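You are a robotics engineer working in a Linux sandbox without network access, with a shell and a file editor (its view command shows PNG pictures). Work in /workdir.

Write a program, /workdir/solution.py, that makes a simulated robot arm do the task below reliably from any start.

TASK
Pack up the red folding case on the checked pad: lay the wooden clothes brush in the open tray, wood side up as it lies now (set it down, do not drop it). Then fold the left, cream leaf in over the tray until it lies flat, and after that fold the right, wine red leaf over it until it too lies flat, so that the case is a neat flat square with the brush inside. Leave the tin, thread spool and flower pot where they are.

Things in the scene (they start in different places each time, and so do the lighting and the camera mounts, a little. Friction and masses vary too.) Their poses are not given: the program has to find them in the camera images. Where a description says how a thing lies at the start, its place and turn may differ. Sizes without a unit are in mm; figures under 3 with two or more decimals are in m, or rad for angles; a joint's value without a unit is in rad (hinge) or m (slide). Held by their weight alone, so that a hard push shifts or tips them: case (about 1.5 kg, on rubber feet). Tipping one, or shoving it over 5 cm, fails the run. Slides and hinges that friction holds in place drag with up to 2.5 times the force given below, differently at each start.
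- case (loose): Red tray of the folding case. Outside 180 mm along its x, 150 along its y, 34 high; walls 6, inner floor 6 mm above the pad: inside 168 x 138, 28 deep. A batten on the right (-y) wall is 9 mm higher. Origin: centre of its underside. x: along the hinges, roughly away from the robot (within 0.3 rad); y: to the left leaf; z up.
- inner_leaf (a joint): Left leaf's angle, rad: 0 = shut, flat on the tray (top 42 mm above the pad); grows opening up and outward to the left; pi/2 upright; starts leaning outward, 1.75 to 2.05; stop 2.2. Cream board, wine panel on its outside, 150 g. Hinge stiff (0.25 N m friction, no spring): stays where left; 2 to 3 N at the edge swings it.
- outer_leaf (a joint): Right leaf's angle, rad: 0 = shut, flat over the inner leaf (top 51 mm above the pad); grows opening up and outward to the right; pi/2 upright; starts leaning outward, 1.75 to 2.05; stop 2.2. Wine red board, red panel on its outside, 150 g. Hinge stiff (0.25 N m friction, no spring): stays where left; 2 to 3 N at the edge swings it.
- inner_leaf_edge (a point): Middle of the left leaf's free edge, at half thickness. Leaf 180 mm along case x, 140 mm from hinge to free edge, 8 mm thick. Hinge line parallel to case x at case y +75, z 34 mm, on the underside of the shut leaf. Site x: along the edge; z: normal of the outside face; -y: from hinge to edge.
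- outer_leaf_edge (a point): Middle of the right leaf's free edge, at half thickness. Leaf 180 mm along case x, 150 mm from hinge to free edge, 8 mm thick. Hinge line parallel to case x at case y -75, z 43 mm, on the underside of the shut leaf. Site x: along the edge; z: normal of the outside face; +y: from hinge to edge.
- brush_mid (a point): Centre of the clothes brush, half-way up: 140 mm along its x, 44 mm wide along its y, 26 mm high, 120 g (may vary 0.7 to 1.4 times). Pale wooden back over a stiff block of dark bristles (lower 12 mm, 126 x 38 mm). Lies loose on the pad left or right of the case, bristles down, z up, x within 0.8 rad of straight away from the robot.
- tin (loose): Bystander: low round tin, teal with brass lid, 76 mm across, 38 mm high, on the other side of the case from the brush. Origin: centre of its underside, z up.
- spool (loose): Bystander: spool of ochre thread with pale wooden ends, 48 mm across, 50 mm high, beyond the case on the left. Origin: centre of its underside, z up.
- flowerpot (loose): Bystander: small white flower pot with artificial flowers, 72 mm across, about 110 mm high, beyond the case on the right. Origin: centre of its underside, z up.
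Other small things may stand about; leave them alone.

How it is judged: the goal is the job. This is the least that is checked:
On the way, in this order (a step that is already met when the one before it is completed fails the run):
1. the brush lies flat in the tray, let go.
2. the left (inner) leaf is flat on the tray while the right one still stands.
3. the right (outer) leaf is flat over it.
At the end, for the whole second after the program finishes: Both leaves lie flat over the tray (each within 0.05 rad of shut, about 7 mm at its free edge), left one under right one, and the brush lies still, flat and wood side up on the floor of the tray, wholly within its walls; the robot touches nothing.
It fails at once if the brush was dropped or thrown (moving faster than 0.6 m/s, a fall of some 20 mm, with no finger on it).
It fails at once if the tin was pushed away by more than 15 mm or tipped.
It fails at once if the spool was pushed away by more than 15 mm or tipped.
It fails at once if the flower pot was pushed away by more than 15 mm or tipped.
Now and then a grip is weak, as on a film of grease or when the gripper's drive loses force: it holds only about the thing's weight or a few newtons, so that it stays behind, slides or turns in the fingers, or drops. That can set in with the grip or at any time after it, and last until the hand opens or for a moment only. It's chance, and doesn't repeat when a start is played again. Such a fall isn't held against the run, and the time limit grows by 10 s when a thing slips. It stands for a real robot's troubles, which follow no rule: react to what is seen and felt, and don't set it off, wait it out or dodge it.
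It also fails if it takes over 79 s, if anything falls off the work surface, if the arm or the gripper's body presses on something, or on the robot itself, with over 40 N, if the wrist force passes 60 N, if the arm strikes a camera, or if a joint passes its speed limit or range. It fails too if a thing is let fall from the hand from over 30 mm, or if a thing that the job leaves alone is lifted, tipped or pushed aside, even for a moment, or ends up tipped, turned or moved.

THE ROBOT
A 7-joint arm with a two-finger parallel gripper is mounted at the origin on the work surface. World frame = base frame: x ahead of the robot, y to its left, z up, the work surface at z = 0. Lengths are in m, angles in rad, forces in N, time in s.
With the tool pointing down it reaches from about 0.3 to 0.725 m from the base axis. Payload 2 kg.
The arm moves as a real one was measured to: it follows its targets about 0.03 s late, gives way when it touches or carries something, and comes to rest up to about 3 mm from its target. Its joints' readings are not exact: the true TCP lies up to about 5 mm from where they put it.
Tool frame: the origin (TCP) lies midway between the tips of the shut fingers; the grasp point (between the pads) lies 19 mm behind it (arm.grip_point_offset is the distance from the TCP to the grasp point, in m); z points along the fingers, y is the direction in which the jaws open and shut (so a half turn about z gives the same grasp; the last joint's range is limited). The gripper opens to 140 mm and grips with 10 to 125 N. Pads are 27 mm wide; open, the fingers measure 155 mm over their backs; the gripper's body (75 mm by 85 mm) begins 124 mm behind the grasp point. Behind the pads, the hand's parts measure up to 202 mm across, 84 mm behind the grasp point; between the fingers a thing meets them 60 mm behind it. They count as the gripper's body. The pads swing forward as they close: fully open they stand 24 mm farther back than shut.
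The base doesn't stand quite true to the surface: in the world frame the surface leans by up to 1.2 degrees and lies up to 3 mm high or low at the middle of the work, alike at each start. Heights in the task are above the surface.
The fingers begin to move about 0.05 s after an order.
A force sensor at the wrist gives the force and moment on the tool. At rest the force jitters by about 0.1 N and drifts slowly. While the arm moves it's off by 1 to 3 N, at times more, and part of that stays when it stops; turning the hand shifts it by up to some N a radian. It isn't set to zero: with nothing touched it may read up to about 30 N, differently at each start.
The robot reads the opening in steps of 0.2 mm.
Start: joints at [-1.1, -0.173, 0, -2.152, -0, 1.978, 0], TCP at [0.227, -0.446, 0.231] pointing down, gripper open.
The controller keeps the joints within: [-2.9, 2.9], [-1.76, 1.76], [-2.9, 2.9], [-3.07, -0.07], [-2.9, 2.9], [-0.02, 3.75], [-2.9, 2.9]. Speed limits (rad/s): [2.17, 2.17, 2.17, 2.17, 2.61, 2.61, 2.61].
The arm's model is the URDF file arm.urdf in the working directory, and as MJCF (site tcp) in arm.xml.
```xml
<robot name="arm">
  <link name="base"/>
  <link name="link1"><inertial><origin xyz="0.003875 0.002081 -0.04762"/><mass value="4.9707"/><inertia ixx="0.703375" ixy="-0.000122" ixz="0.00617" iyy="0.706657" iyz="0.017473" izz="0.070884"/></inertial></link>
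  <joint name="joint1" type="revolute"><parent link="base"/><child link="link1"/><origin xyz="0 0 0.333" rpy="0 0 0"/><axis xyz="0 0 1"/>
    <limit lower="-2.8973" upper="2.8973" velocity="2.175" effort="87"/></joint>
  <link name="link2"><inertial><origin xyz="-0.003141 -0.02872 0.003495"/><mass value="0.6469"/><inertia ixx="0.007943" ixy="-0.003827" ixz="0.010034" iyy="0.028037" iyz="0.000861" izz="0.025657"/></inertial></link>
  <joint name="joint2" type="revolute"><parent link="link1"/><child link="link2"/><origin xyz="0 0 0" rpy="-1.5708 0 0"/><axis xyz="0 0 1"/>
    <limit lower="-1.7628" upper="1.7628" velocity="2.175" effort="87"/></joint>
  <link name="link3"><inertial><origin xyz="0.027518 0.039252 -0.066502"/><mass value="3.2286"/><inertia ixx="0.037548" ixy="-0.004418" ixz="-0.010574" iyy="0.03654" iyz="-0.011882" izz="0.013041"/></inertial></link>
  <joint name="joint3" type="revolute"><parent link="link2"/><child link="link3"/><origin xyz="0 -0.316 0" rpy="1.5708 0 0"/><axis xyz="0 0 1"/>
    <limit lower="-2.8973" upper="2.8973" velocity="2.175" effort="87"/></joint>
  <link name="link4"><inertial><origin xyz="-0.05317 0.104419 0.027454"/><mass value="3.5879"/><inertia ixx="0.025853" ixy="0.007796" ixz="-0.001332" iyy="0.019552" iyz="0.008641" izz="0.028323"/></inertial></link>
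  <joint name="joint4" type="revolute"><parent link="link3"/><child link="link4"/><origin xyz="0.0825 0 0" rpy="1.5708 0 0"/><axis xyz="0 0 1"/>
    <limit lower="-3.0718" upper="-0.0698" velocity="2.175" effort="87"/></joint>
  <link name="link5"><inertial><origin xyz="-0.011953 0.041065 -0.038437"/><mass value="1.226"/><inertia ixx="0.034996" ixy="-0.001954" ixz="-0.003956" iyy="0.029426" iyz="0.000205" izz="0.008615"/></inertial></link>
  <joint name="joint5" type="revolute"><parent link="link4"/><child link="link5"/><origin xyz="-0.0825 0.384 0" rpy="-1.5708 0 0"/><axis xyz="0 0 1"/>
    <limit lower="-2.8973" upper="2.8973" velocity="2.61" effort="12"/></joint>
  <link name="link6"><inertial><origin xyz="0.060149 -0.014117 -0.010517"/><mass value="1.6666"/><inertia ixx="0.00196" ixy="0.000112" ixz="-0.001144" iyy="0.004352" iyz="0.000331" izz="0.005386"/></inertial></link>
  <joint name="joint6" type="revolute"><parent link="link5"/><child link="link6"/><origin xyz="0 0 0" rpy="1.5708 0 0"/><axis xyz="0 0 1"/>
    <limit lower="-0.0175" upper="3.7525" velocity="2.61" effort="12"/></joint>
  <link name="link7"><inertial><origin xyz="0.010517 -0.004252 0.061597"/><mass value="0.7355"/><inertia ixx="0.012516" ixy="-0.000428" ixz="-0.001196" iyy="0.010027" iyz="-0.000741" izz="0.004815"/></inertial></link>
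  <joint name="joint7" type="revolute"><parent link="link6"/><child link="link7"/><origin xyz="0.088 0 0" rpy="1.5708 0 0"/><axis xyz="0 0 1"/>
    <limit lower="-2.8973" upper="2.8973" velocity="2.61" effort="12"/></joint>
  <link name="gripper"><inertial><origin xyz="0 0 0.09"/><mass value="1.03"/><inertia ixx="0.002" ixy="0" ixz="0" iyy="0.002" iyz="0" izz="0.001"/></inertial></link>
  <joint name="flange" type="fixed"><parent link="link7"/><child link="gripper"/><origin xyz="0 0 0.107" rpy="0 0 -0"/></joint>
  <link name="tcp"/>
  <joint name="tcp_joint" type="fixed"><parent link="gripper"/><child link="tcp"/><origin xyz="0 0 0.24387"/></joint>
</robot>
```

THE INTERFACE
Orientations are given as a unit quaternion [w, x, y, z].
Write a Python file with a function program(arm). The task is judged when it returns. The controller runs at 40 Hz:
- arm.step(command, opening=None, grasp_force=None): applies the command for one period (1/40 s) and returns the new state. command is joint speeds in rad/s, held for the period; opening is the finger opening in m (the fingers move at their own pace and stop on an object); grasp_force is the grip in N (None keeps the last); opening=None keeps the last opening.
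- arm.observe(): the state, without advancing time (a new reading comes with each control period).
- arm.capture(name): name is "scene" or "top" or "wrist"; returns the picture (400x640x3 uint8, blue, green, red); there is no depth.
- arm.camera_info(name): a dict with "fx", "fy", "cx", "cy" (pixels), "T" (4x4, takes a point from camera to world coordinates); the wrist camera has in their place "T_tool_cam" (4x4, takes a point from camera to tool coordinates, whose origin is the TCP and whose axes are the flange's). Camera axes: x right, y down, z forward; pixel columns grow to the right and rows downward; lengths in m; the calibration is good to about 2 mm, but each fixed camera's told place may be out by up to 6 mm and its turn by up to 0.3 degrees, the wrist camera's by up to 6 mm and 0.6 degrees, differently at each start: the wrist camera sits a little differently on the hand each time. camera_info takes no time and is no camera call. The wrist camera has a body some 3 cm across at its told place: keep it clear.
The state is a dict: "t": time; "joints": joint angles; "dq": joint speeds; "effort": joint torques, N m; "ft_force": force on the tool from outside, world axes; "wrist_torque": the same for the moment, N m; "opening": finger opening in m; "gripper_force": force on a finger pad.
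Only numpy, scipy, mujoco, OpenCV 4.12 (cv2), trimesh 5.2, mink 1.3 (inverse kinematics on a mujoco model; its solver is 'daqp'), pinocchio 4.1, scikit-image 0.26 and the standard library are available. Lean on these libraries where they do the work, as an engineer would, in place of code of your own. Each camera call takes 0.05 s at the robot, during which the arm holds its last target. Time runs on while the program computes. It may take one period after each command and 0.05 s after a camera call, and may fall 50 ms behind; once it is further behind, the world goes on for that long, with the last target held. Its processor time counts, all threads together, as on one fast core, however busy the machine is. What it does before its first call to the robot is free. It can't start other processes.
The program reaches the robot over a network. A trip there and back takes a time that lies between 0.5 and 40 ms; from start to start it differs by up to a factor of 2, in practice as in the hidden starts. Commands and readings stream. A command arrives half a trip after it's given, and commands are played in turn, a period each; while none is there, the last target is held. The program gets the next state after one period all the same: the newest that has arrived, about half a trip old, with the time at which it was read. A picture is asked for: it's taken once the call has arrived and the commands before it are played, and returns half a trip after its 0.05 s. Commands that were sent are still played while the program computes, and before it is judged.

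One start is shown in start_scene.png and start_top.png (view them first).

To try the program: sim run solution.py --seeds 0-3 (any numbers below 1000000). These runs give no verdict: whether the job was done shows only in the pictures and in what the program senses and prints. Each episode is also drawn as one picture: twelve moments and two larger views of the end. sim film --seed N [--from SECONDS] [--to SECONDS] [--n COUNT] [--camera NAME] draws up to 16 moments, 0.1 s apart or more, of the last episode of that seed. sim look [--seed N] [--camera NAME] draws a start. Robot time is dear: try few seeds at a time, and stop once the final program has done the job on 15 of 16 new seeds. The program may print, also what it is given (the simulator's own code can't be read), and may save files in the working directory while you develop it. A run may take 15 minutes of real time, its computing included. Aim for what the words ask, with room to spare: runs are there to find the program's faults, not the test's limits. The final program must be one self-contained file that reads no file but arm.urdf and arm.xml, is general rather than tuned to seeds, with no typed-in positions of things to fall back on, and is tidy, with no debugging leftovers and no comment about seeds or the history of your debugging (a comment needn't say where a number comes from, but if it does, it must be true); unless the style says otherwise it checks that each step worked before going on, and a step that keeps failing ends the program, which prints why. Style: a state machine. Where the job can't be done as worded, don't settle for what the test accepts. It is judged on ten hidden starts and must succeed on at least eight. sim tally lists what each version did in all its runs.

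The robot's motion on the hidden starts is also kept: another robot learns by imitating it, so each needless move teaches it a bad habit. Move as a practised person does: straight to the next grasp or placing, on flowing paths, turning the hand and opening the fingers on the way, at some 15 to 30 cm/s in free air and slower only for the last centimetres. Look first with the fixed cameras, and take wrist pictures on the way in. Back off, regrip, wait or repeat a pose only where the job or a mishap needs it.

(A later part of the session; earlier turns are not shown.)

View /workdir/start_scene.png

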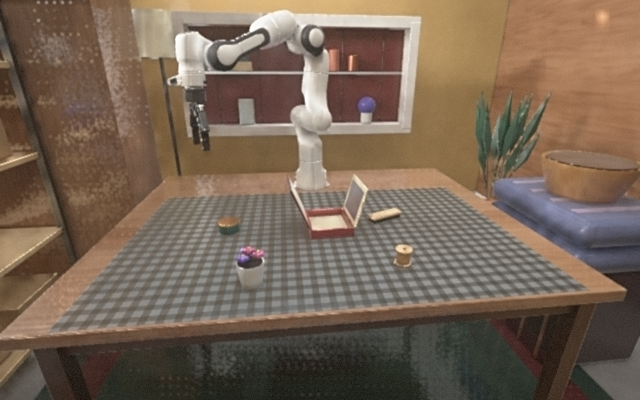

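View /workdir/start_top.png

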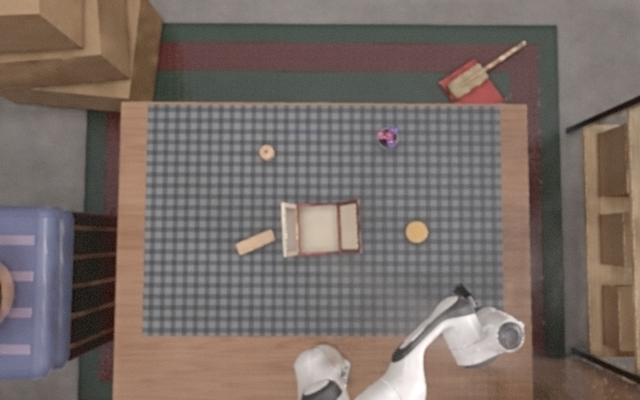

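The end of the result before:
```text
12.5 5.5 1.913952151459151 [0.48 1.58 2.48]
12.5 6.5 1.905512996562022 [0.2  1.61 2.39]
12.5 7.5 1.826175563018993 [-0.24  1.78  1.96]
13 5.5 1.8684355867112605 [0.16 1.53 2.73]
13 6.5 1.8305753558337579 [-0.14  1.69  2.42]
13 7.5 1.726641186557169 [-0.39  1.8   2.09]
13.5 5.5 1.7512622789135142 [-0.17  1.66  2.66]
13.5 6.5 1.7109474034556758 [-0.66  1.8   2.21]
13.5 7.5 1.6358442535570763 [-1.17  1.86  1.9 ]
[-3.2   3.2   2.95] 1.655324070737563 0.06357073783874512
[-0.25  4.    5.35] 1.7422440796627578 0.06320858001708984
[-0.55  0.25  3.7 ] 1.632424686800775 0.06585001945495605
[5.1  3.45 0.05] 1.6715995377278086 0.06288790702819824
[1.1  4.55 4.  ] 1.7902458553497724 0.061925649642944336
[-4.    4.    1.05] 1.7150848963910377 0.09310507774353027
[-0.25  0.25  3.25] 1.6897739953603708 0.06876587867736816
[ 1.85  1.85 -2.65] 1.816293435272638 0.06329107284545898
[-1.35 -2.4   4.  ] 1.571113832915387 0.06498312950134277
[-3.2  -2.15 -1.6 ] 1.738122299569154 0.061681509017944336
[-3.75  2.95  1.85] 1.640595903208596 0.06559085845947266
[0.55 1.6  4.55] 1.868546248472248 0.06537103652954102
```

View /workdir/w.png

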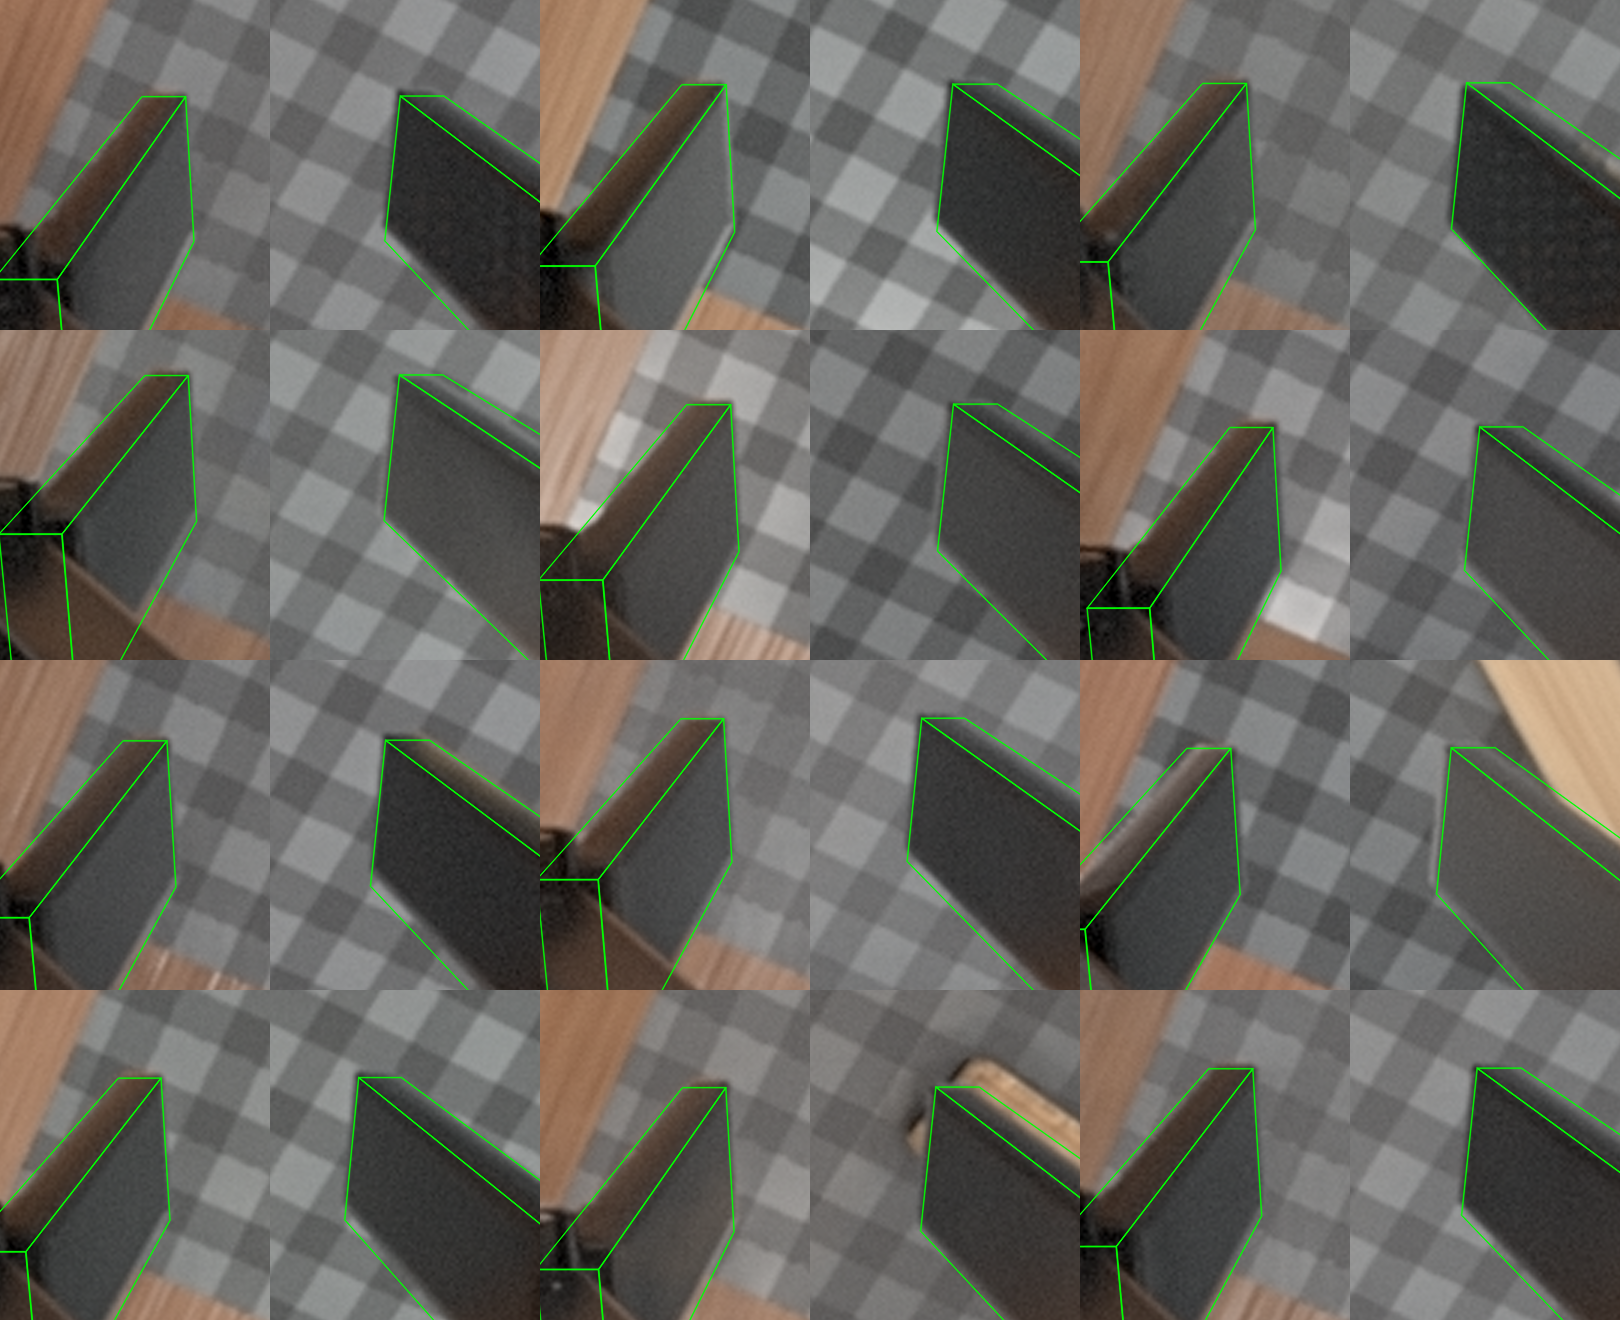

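```bash
cd /workdir; cat > solution.py <<'E'
"""Pack the folding case: lay the brush in the tray, fold the left leaf in, then the right one.

The case and the brush are found in the top camera and refined in the wrist camera, by
drawing their models and fitting the drawing to the picture. A state machine does the job.
"""
from collections import Counter, deque
from dataclasses import dataclass
from functools import lru_cache
from itertools import product

import cv2
import mink
import mujoco
import numpy as np
from scipy.spatial.transform import Rotation

cv2.setNumThreads(1)

DT = 1 / 40
FAST, NEAR, FOLD, TOUCH = 0.28, 0.10, 0.16, 0.03    # speeds, m/s
LOOK = 0.05                 # speed while a wrist picture is taken, m/s
ACCELERATION = 0.8          # m/s^2
GRIP_FORCE = 40.0           # N
KNOCK_FORCE = 25.0          # N: a move that meets this has hit something
APPROACH_OPENING, GRIP_OPENING, RELEASE_OPENING = 0.068, 0.020, 0.062
MARGIN = 0.012              # room kept between the hand and the case
BRUSH_WIDTH, BRUSH_HEIGHT, TRAY_FLOOR = 0.044, 0.026, 0.006
LEAF_THICKNESS, FINGER_THICKNESS = 0.008, 0.0075
ATTEMPTS = 4                # visits to one state before the program gives up


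# ---------------------------------------------------------------- geometry
# A pose is (x, y, z, yaw, pitch, roll). A hand pose has the opening as a seventh entry, and
# with all its angles at zero the fingers point straight down.

FLIP = np.diag([1.0, -1.0, -1.0, 1.0])
UP = np.array([0.0, 0.0, 1.0])


def frame(x=0.0, y=0.0, z=0.0, yaw=0.0, pitch=0.0, roll=0.0):
    T = np.eye(4)
    T[:3, :3] = Rotation.from_euler("ZYX", (yaw, pitch, roll)).as_matrix()
    T[:3, 3] = x, y, z
    return T


def pose_of(T):
    return np.r_[T[:3, 3], Rotation.from_matrix(T[:3, :3]).as_euler("ZYX")]


def apply(T, points):
    return np.asarray(points) @ T[:3, :3].T + T[:3, 3]


def shifted(pose, offset):
    return np.r_[pose[:3] + offset, pose[3:]]


# Faces of the unit cube, anticlockwise from outside: bottom, four sides, top.
CUBE = np.array([[[int(c) for c in corner] for corner in face.split()] for face in (
    "000 010 110 100", "000 001 011 010", "100 110 111 101",
    "000 100 101 001", "010 011 111 110", "001 101 111 011")])


def box(x, y, z):
    """The six faces of a box whose ranges are given in mm."""
    low, high = np.transpose([x, y, z]) / 1000
    return low + CUBE * (high - low)


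def surface_points(faces, spacing=0.014):
    """A grid of points on each of the rectangular faces."""
    points = []
    for a, b, _, d in faces:
        u, v = (np.linspace(0 * e, e, int(np.linalg.norm(e) / spacing) + 2) for e in (b - a, d - a))
        points.append((a + u[:, None] + v).reshape(-1, 3))
    return np.unique(np.concatenate(points).round(5), axis=0)


def tip_setback(opening):
    """How far the fingertips stand behind the TCP: they swing on links 100 mm long."""
    return 0.1 - np.sqrt(0.1 ** 2 - (opening / 2 - 0.004) ** 2)


def finger_faces(opening):
    """Pads and links of both fingers, in the tool frame."""
    half, tip = opening * 500, -1000 * tip_setback(opening)
    swing = -np.arcsin((half - 4) / 100)
    inner, outer = frame(0, 0.013, -0.172, roll=swing), frame(0, 0.031, -0.178, roll=swing)
    finger = np.concatenate([
        box((-13.5, 13.5), (half, half + 7.5), (tip - 66, tip)),
        box((-13.5, 13.5), (half, half + 31), (tip - 86, tip - 68)),
        apply(inner, box((-19, 19), (-6, 6), (0, 102))),
        apply(outer @ frame(0, 0.026, 0.014, roll=0.3), box((-13.5, 13.5), (-6, 6), (-4, 92)))])
    return np.concatenate([finger, finger * (-1, -1, 1)])


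@lru_cache(maxsize=None)
def hand_points(opening_mm):
    """Points all over the fingers, the gripper's body, the camera and the wrist (tool frame)."""
    return surface_points(np.concatenate([
        finger_faces(opening_mm / 1000), box((-38, 38), (-43, 43), (-244, -143)),
        box((-98, -38), (-2, 38), (-244, -204)), box((-50, 50), (-50, 50), (-300, -244))[:5]]))


@dataclass
class Leaf:
    name: str
    index: int      # of its angle in a case vector (x, y, z, yaw, inner angle, outer angle)
    side: int       # +1 left, -1 right
    hinge: float    # height of the hinge
    length: float
    lean: float     # outward lean of the hand that folds it

    def frame(self, case):
        """Origin on the hinge, y towards the free edge, z out of the outside face."""
        return frame(*case[:4]) @ frame(0, 0.075 * self.side, self.hinge,
                                        yaw=np.pi * (self.side > 0), roll=case[self.index])

    def faces(self):
        """The board, then the panels on its inside and its outside."""
        mm = 1000 * self.length
        panel = box((-75, 75), (15, mm - 15), (0, 8))
        return np.concatenate([box((-90, 90), (0, mm), (0, 8)), panel[[0, 5]]])


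INNER = Leaf("left", 4, +1, 0.034, 0.140, 0.2)
OUTER = Leaf("right", 5, -1, 0.043, 0.150, 0.0)
LEAVES = (INNER, OUTER)
LEAF_FACES = [leaf.faces() for leaf in LEAVES]
RIMS = [box((-90, -84), (-75, 75), (0, 34)), box((84, 90), (-75, 75), (0, 34)),
        box((-90, 90), (69, 75), (0, 34)), box((-90, 90), (-75, -69), (0, 43))]
# Faces are listed in the order in which a camera above them needs them drawn.
TRAY_FACES = np.concatenate([box((-84, 84), (-69, 69), (6, 34))[:5, ::-1],
                             box((-90, 90), (-75, 75), (0, 34))[1:5],
                             [rim[5] for rim in RIMS[:3]], box((-90, 90), (-75, -69), (34, 43))[1:]])
CASE_PAINT = [1] + [2] * 16 + [3] * 6 + [4, 5] + [6] * 6 + [7, 8]   # which faces share a colour
BRUSH_FACES = np.concatenate([box((-63, 63), (-19, 19), (-13, -1))[:5],
                              box((-70, 70), (-22, 22), (-1, 13))])
BRUSH_PAINT = [1] * 5 + [2] * 5 + [3]
BRUSH_POINTS = surface_points(BRUSH_FACES)


def case_faces(case):
    return np.concatenate([apply(frame(*case[:4]), TRAY_FACES)] + [
        apply(leaf.frame(case), faces) for leaf, faces in zip(LEAVES, LEAF_FACES)])


def brush_faces(brush):
    return apply(frame(*brush), BRUSH_FACES)


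def clearance(case, poses, load=None):
    """Least distance from the case of the hand, and of its load (points in the tool frame)."""
    poses = np.atleast_2d(poses)
    turns = Rotation.from_euler("ZYX", poses[:, 3:6]).as_matrix() @ FLIP[:3, :3]
    cloud = []
    for pose, turn in zip(poses, turns):
        points = hand_points(10 * round(100 * pose[6] + 0.2))
        if load is not None:
            points = np.vstack([hand_points(44), load])
        points = points @ turn.T + pose[:3]
        cloud.append(points[points[:, 2] < 0.24])
    cloud = np.concatenate(cloud)
    low = cloud[cloud[:, 2] < 0.08]
    solids = [(leaf.frame(case), faces, cloud) for leaf, faces in zip(LEAVES, LEAF_FACES)]
    solids += [(frame(*case[:4]), rim, low) for rim in RIMS]
    least = 0.04
    for T, faces, points in solids:
        local = (points - T[:3, 3]) @ T[:3, :3]
        gap = local - np.clip(local, faces.min((0, 1)), faces.max((0, 1)))
        least = min(least, np.sqrt(np.einsum("ij,ij->i", gap, gap).min(initial=1.0)))
    return least


# ---------------------------------------------------------------- vision

class View:
    """A picture, the camera that took it, and which of its pixels show nothing in the way."""

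    def __init__(self, image, info, T):
        self.image, self.T, self.inverse = image, T, np.linalg.inv(T)
        self.focal, self.centre = np.array([[info["fx"], info["fy"]], [info["cx"], info["cy"]]])
        # Redness, yellowness and a little brightness: the pad's grey checks hardly show in these.
        self.tint = cv2.transform(image.astype(np.float32),
                                  np.float32([[0, -1, 1], [-1, 0.5, 0.5], [0.1, 0.1, 0.1]]))
        self.clear = np.ones(image.shape[:2], np.float32)

    def project(self, points):
        local = apply(self.inverse, points)
        return local[..., :2] / np.maximum(local[..., 2:], 0.01) * self.focal + self.centre

    def ignore(self, faces, border=2):
        for quad in self.project(faces).round().astype(np.int32):
            cv2.fillConvexPoly(self.clear, quad, 0)
            cv2.polylines(self.clear, [quad], True, 0, 2 * border)

    def plan_view(self, layer, height):
        """A layer of the picture resampled on the map grid at the given height."""
        pixels = self.project(np.dstack([MAP, np.full(MAP.shape[:2], height)]))
        return cv2.remap(layer, pixels.astype(np.float32), None, cv2.INTER_LINEAR)


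CELL = 0.005
MAP = np.moveaxis(np.mgrid[0.2:0.85:CELL, -0.58:0.58:CELL], 0, -1)     # covers the arm's reach


def rectangle(half_x, half_y, yaw, reach):
    """A turned rectangle as a soft mask of map cells."""
    x, y = np.mgrid[-reach:reach + 1, -reach:reach + 1] * CELL
    along, across = x * np.cos(yaw) + y * np.sin(yaw), y * np.cos(yaw) - x * np.sin(yaw)
    outside = np.maximum(abs(along) - half_x, abs(across) - half_y)
    return np.clip(0.5 - outside / CELL, 0, 1).astype(np.float32)


def best_match(score_map, yaws):
    """(score, x, y, yaw) of the highest peak over all the yaws."""
    def peak(yaw):
        scores = score_map(yaw)
        return (scores.max(), *MAP.reshape(-1, 2)[scores.argmax()], yaw)
    return max(map(peak, yaws))


def spot_case(view):
    """Rough case vector, from the red rim round the cream floor; None if there is none."""
    tint = view.plan_view(view.tint, 0.034)
    red = np.clip(tint[..., 0] - 0.5 * np.maximum(tint[..., 1], 0), 0, 25)
    inside = 0.3 * np.clip(tint[..., 1], 0, 20) - red

    def score_map(yaw):
        rim = rectangle(0.092, 0.077, yaw, 25) - rectangle(0.082, 0.067, yaw, 25)
        floor = rectangle(0.078, 0.063, yaw, 25)
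        return cv2.filter2D(red, -1, rim / rim.sum()) + cv2.filter2D(inside, -1, floor / floor.sum())

    score, x, y, yaw = best_match(score_map, np.arange(-0.56, 0.6, 0.08))
    return np.array([x, y, 0.0, yaw, 1.9, 1.9]) if score > 8 else None


def spot_brush(view):
    """Rough pose of a wood-coloured bar of the brush's size; None if there is none."""
    tint, clear = (view.plan_view(layer, BRUSH_HEIGHT) for layer in (view.tint, view.clear))
    warmth = (tint[..., 1] + 0.5 * tint[..., 0]) / (10 * tint[..., 2] + 30)
    wood = np.clip((warmth - np.median(warmth[clear > 0.5]) - 0.03) / 0.06, 0, 1)

    def score_map(yaw):
        bar = rectangle(0.070, 0.022, yaw, 19)
        around = rectangle(0.084, 0.036, yaw, 19) - rectangle(0.073, 0.025, yaw, 19)
        return (cv2.filter2D((2 * wood - 1) * clear, -1, bar)
                - 2 * cv2.filter2D(wood * clear, -1, around)) / bar.sum()

    score, x, y, yaw = best_match(score_map, np.arange(-np.pi / 2, np.pi / 2, np.pi / 20))
    return np.array([x, y, BRUSH_HEIGHT / 2, yaw, 0.0, 0.0]) if score > 0.3 else None


def fit(view, faces_of, paint, guess, spread, levels):
    """Adjust a model's parameters until a drawing of it looks like the picture.

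    spread is how far each parameter may be from the guess (0: fixed); levels lists
    (shrink factor, rounds), coarse to fine. The colours are taken from the picture.
    Returns the parameters and the colours, the background's first.
    """
    params, spread = np.array(guess, float), np.array(spread, float)
    free = np.flatnonzero(spread)
    fine = 3    # the drawing is made this much finer than the picture, then averaged
    for shrink, rounds in levels:
        pixels = view.project(faces_of(params))
        limit = np.array(view.clear.shape[::-1])
        low = np.clip(pixels.min((0, 1)) - 6 * shrink, 0, limit - 40).astype(int)
        size = (np.clip(pixels.max((0, 1)) + 6 * shrink, low + 40, limit).astype(int) - low) // shrink
        window = np.s_[low[1]:low[1] + size[1] * shrink, low[0]:low[0] + size[0] * shrink]
        seen, clear = (cv2.resize(layer[window], size, interpolation=cv2.INTER_AREA)
                       for layer in (view.tint, view.clear))
        seen = cv2.GaussianBlur(seen, (5, 5), 0.7).reshape(-1, 3)
        clear = cv2.erode(clear, None).ravel() > 0.99
        # Pixel motion of every corner per unit of each free parameter.
        motion = [(view.project(faces_of(params + 1e-4 * np.eye(len(params))[k])) - pixels) / 1e-4
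                  for k in free]
        steps = [0.7 * shrink / np.abs(m).max() for m in motion]
        colours = np.zeros((256, 3), np.float32)

        def labels(corners):
            image = np.zeros(size[::-1] * fine, np.uint8)
            quads = (16 * ((corners - low + 0.5) * fine / shrink - 0.5)).round().astype(np.int32)
            a, b = corners[:, 2] - corners[:, 0], corners[:, 3] - corners[:, 1]
            for k in np.flatnonzero(a[:, 0] * b[:, 1] < a[:, 1] * b[:, 0]):
                cv2.fillConvexPoly(image, quads[k], paint[k], cv2.LINE_8, 4)
            return image

        def drawing(label_image):
            palette = np.clip(colours + 100.5, 0, 255).astype(np.uint8)[:, None]
            image = cv2.resize(cv2.applyColorMap(label_image, palette), size, interpolation=cv2.INTER_AREA)
            blur = 1.0 if shrink == 1 else 0.8
            return cv2.GaussianBlur(image.astype(np.float32), (5, 5), blur).reshape(-1, 3) - 100

        weight = clear.astype(np.float32)
        for _ in range(rounds):
            pixels = view.project(faces_of(params))
            label_image = labels(pixels)
            owner = label_image[1::fine, 1::fine].ravel()
            sums = [np.bincount(owner, weight * e, 256) for e in (seen - drawing(label_image)).T]
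            colours += np.transpose(sums) / (np.bincount(owner, weight, 256)[:, None] + 0.01)
            error = seen - drawing(label_image)
            weight = clear / np.sqrt(1 + np.einsum("ij,ij->i", error, error) / 12 ** 2)
            J = np.array([(drawing(labels(pixels + h * m)) - drawing(labels(pixels - h * m))).ravel()
                          / (2 * h) for m, h in zip(motion, steps)])
            weighted = J * np.repeat(weight, 3) / 30 ** 2
            prior = spread[free] ** -2
            params[free] += 1.3 * np.linalg.solve(weighted @ J.T + np.diag(prior),
                                                  weighted @ error.ravel() - prior * (params - guess)[free])
    return params, colours


def mount_error(view, opening):
    """Where the wrist camera sits against its told place, from the outline of the open pads."""
    brightness = cv2.GaussianBlur(view.tint[..., 2], (0, 0), 0.8)
    gradient = np.dstack([cv2.Sobel(brightness, -1, *order) for order in ((1, 0), (0, 1))])
    points, normals = [], []
    for side in (-1, 1):
        near, far, back = (np.array([x, side * (opening / 2 + y), -0.024])
                           for x, y in ((-0.0125, 0), (0.0125, 0), (-0.0125, 0.006)))
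        for a, b, count in ((near, far, 16), (near, back, 8),
                            (far, far - 0.025 * UP, 10), (back, back - 0.05 * UP, 12)):
            points.append(np.linspace(a, b, count + 2)[1:-1])
            du, dv = view.project(b) - view.project(a)
            normals += [np.array([dv, -du]) / np.hypot(du, dv)] * count
    best = np.zeros(3)
    for span, count in ((0.008, 17), (0.001, 7)):
        shifts = best + list(product(np.linspace(-span, span, count), repeat=3))
        pixels = view.project(np.concatenate(points) - shifts[:, None]).astype(np.float32)
        edges = np.einsum("ijk,jk->ij", cv2.remap(gradient, pixels, None, cv2.INTER_LINEAR), normals)
        best = shifts[np.sqrt(abs(edges)).mean(1).argmax()]
    return best
E
cat > dev.py <<'E'
from solution import *
import pickle,glob,time,os
np.set_printoptions(precision=4,suppress=True,linewidth=200)
_m=mujoco.MjModel.from_xml_path('arm.xml');_d=mujoco.MjData(_m)
def fk(q):
    _d.qpos[:]=q;mujoco.mj_kinematics(_m,_d);T=np.eye(4);T[:3,3]=_d.site_xpos[0];T[:3,:3]=_d.site_xmat[0].reshape(3,3);return T
def draw(view,F,k=1,im=None,col=(0,255,0)):
    im=cv2.resize(view.image,None,fx=k,fy=k,interpolation=cv2.INTER_CUBIC) if im is None else im
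    px=view.project(F);a,b=px[:,2]-px[:,0],px[:,3]-px[:,1]
    for i in np.flatnonzero(a[:,0]*b[:,1]<a[:,1]*b[:,0]): cv2.polylines(im,[np.round(((px[i]+.5)*k-.5)*16).astype(np.int32)],True,col,1,cv2.LINE_AA,4)
    return im
def grid(L,n):
    L=L+[L[0]*0]*(-len(L)%n); return np.vstack([np.hstack(L[i:i+n]) for i in range(0,len(L),n)])
def top(im,info):
    v=View(im,info,info['T']);c=spot_case(v)
    c,_=fit(v,case_faces,CASE_PAINT,c,[.02,.02,0,.1,.2,.2],((2,4),(1,5)))
    v.ignore(case_faces(c),1);b=spot_brush(v)
    b,col=fit(v,brush_faces,BRUSH_PAINT,b,[.02,.02,0,.2,0,0],((1,5),))
    return v,c,b
E
cat > t4.py <<'E'
from dev import *
info=pickle.load(open('data/p_196384.pkl','rb'))['top_info']
L=[];R=[]
for f in sorted(glob.glob('looks/t_*.png')):
    t=time.time();v,c,b=top(cv2.imread(f),info);t=time.time()-t
    rel=pose_of(np.linalg.inv(frame(*c[:4]))@frame(*b))
    cl=[clearance(c,np.r_[b[:2],.008,b[3],p,0,.068]) for p in(0,-.25,.25,-.5,.5)]
    R.append(np.r_[c,b]);
    if cl[0]<.015:print(f,c,rel[[0,1,3]],np.array(cl),round(t,3))
    L.append(draw(v,brush_faces(b),2,draw(v,case_faces(c),2),(255,0,0))[300:580,400:920])
R=np.array(R);print(R.min(0),R.max(0),sep='\n');np.save('starts.npy',R)
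cv2.imwrite('w.png',grid(L[:28],4));cv2.imwrite('w2.png',cv2.resize(grid(L[28:],6),None,fx=.65,fy=.65,interpolation=cv2.INTER_AREA))
E
OMP_NUM_THREADS=1 python t4.py
```

View /workdir/w.png

View /workdir/w2.png

```text
looks/t_138.png [0.517  0.0347 0.     0.2723 1.9665 1.9296] [-0.0477  0.2117 -0.2454] [0.0081 0.0172 0.0017 0.0399 0.    ] 0.182
Traceback (most recent call last):
  File "/workdir/t4.py", line 5, in <module>
    t=time.time();v,c,b=top(cv2.imread(f),info);t=time.time()-t
                        ~~~^^^^^^^^^^^^^^^^^^^^
  File "/workdir/dev.py", line 18, in top
    b,col=fit(v,brush_faces,BRUSH_PAINT,b,[.02,.02,0,.2,0,0],((1,5),))
          ~~~^^^^^^^^^^^^^^^^^^^^^^^^^^^^^^^^^^^^^^^^^^^^^^^^^^^^^^^^^
  File "/workdir/solution.py", line 266, in fit
    pixels = view.project(faces_of(params))
                          ~~~~~~~~^^^^^^^^
  File "/workdir/solution.py", line 150, in brush_faces
    return apply(frame(*brush), BRUSH_FACES)
                 ~~~~~^^^^^^^^
TypeError: iteration over a 0-d array
```

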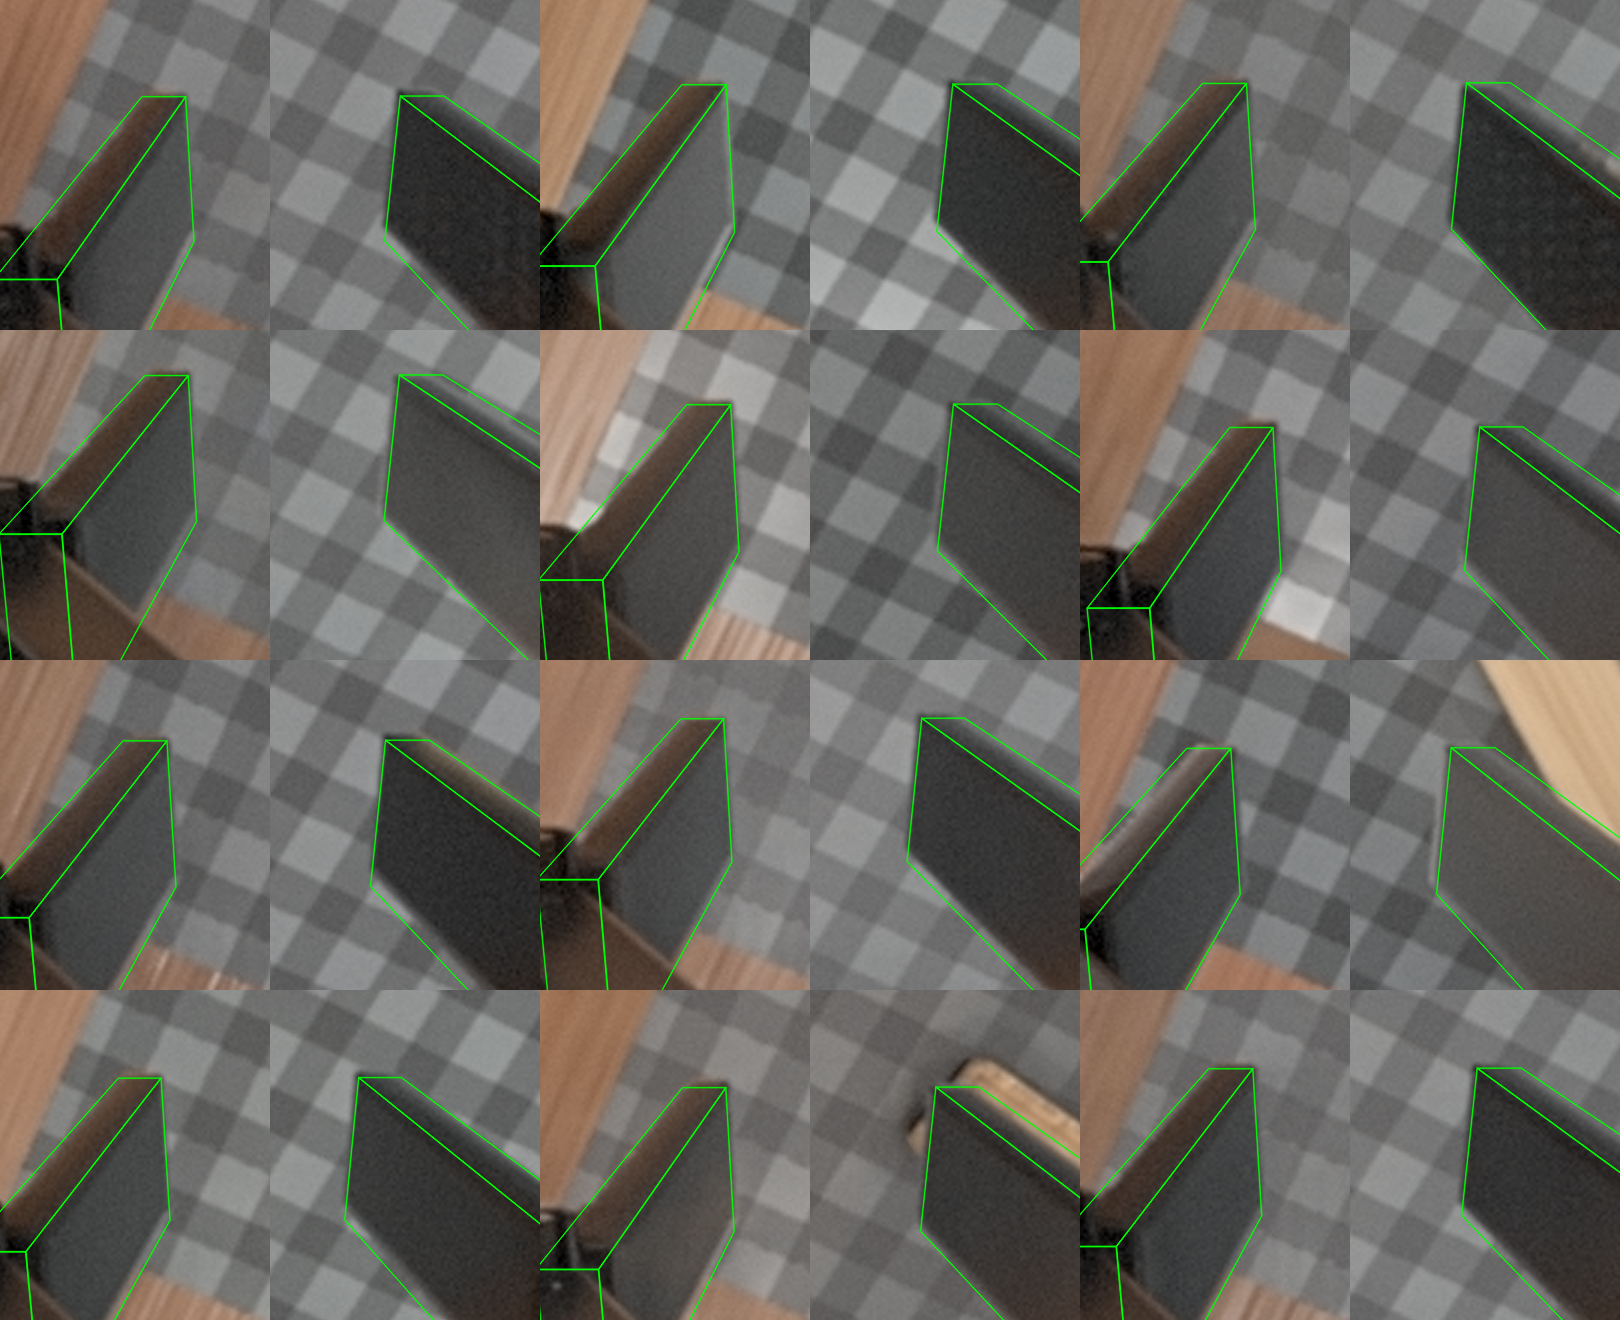

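```text
The path /workdir/w2.png does not exist. Please provide a valid path.
```

```bash
cd /workdir; cat > t4.py <<'E'
from dev import *
info=pickle.load(open('data/p_196384.pkl','rb'))['top_info']
L=[];R=[];B=[]
for f in sorted(glob.glob('looks/t_*.png')):
    try: t=time.time();v,c,b=top(cv2.imread(f),info);t=time.time()-t
    except TypeError: print('FAIL',f);B.append(cv2.resize(cv2.imread(f),None,fx=2,fy=2)[300:580,400:920]);continue
    rel=pose_of(np.linalg.inv(frame(*c[:4]))@frame(*b))
    cl=[clearance(c,np.r_[b[:2],.008,b[3],p,0,.068]) for p in(0,-.25,.25,-.5,.5)]
    R.append(np.r_[c,b]);
    im=draw(v,brush_faces(b),2,draw(v,case_faces(c),2),(255,0,0))[300:580,400:920]
    if cl[0]<.015:print(f,c,rel[[0,1,3]],np.array(cl),round(t,3));B.append(im)
    else:L.append(im)
R=np.array(R);print(R.min(0),R.max(0),sep='\n');np.save('starts.npy',R)
cv2.imwrite('w.png',grid(B,3));cv2.imwrite('w2.png',cv2.resize(grid(L,7),None,fx=.55,fy=.55,interpolation=cv2.INTER_AREA))
E
OMP_NUM_THREADS=1 python t4.py
```

View /workdir/w.png

View /workdir/w2.png

```text
looks/t_138.png [0.517  0.0347 0.     0.2723 1.9665 1.9296] [-0.0477  0.2117 -0.2454] [0.0081 0.0172 0.0017 0.0399 0.    ] 0.183
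FAIL looks/t_164.png
looks/t_166.png [ 0.4837 -0.0699  0.     -0.2018  2.0122  1.965 ] [-0.0829 -0.1947  1.2125] [0.0119 0.04   0.     0.04   0.    ] 0.188
looks/t_174.png [ 0.5493  0.1028  0.     -0.0366  1.7703  1.9121] [-0.0328  0.1772  0.0876] [0.0014 0.     0.0031 0.0001 0.0073] 0.196
[ 0.4303 -0.1584  0.     -0.3112  1.7334  1.7698  0.3409 -0.4508  0.013  -1.0076  0.      0.    ]
[0.7099 0.1028 0.     0.2922 2.0215 2.0662 0.6404 0.4432 0.013  1.1947 0.     0.    ]
```

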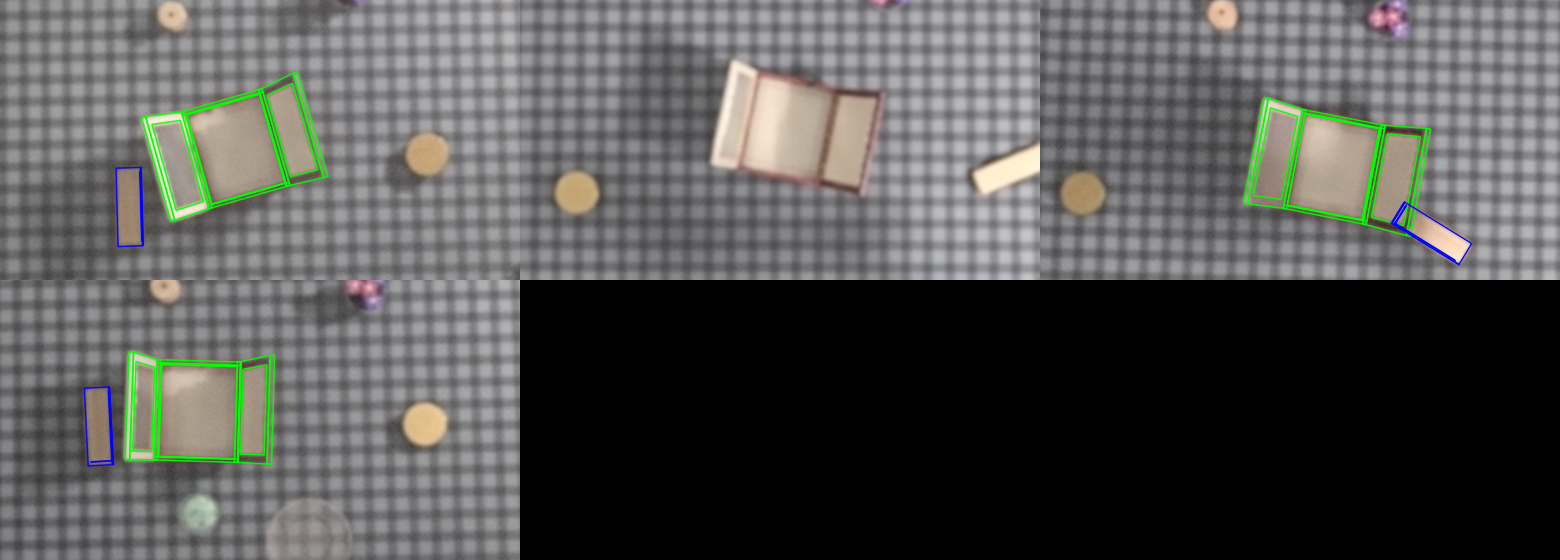

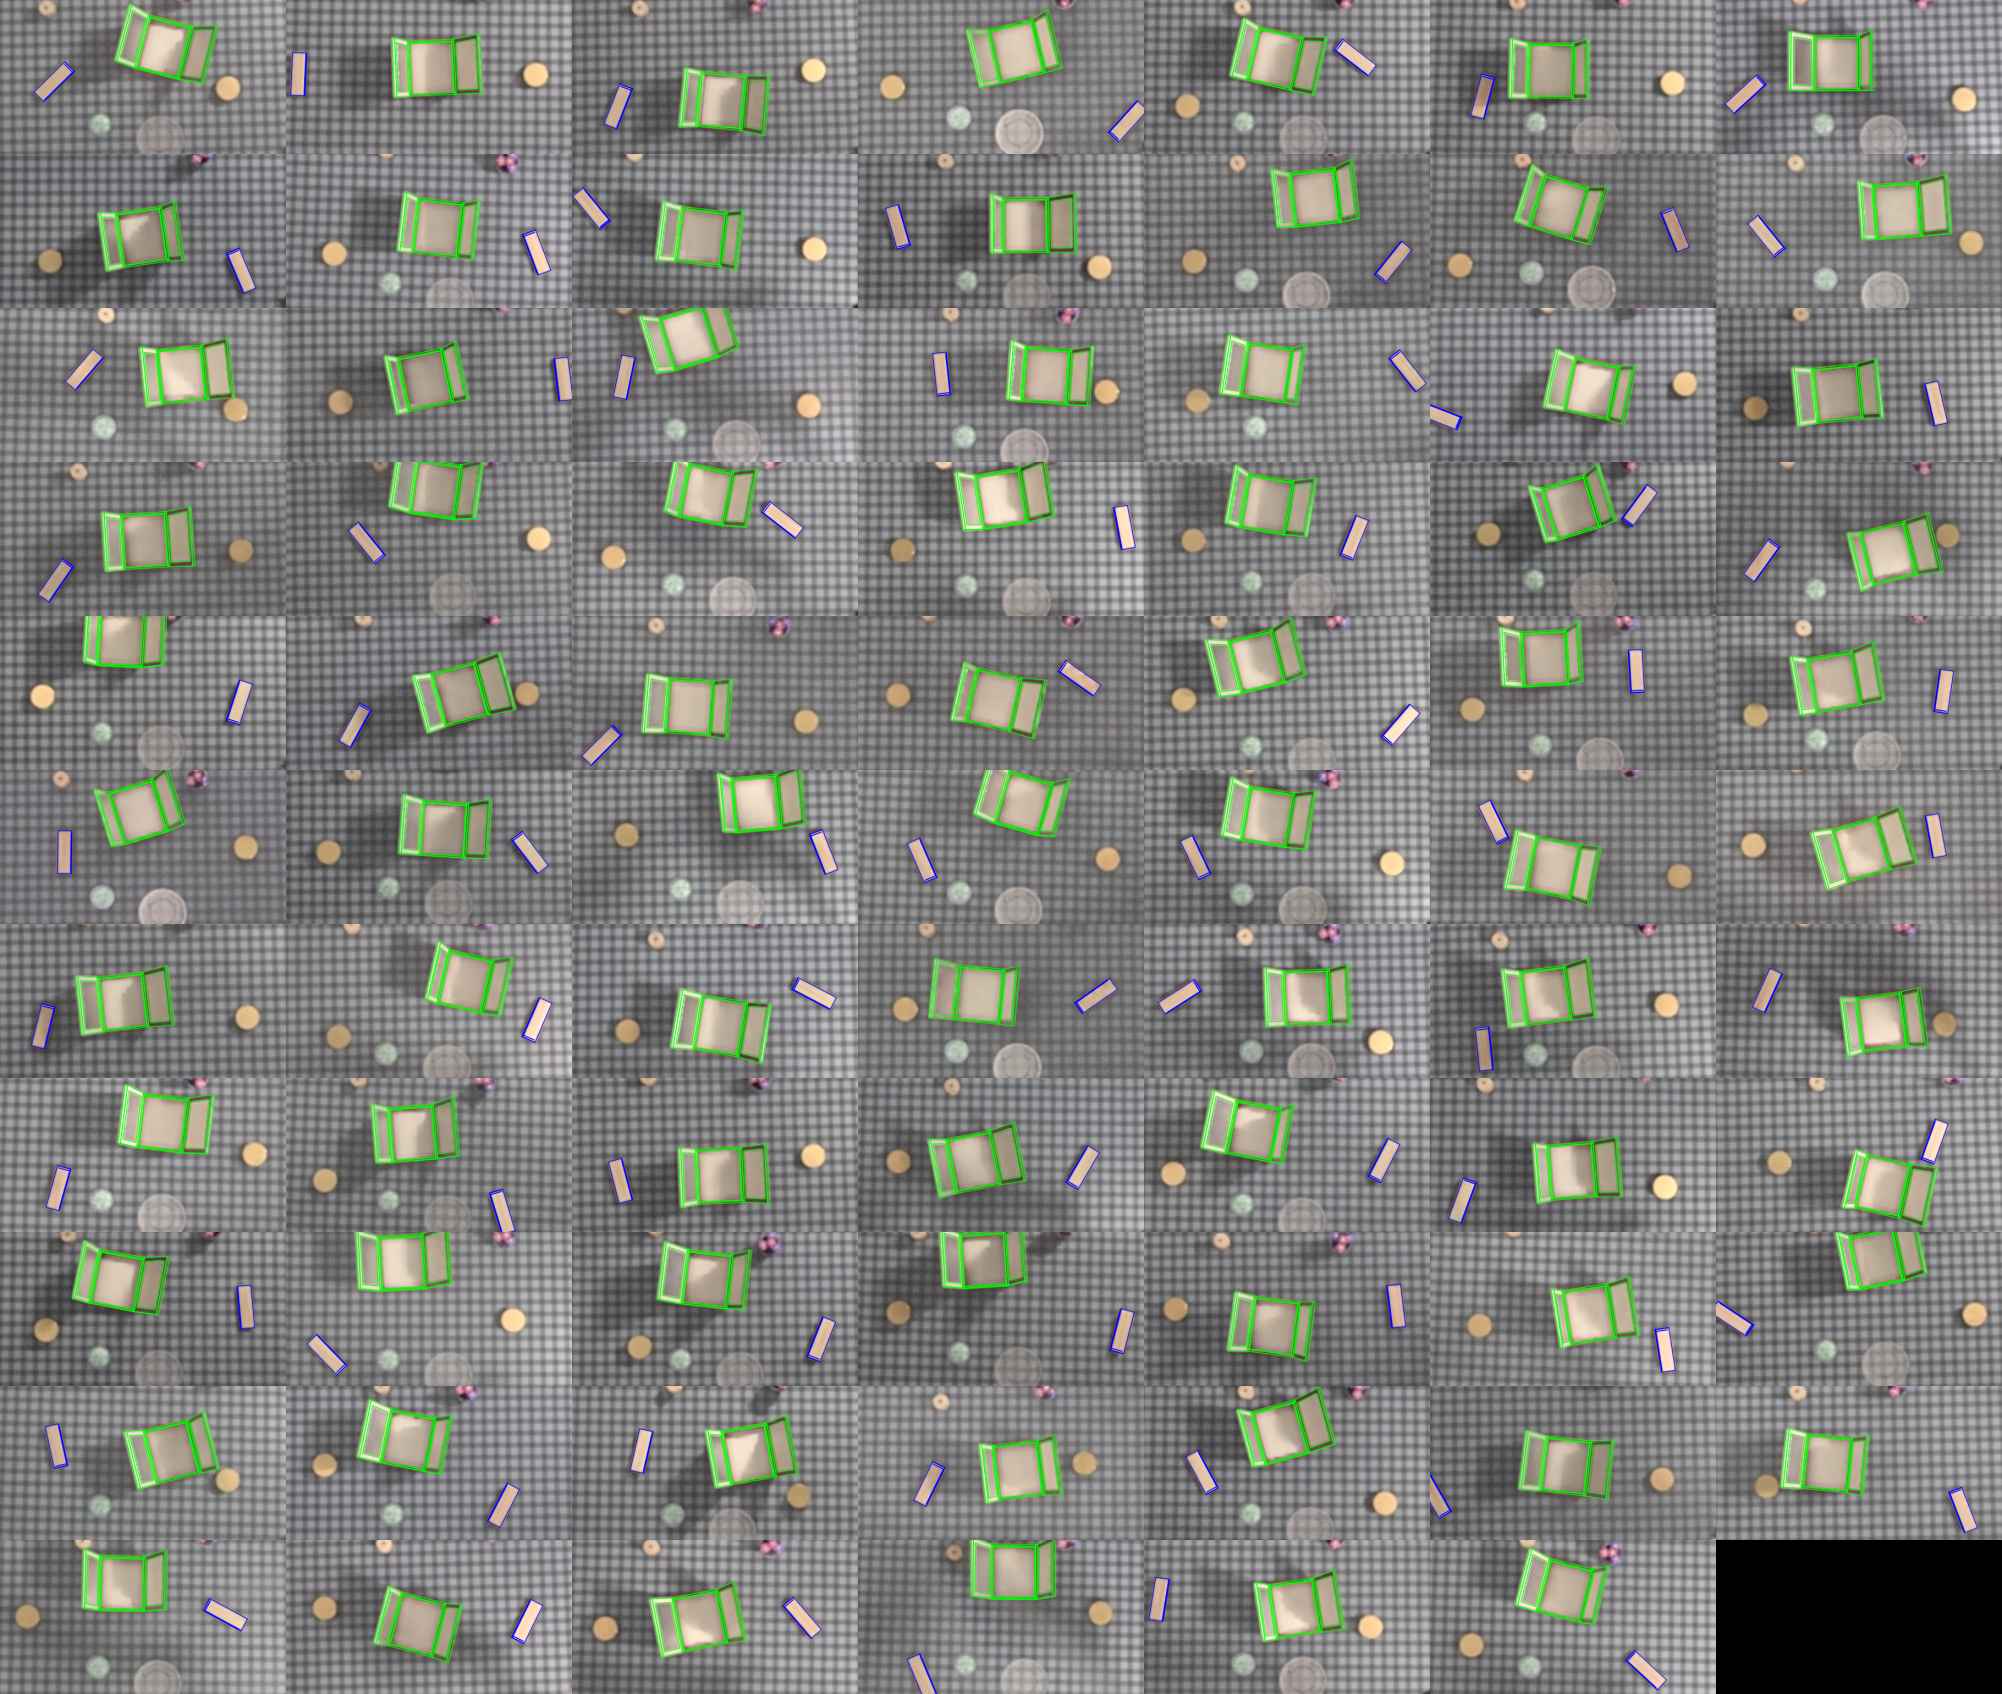

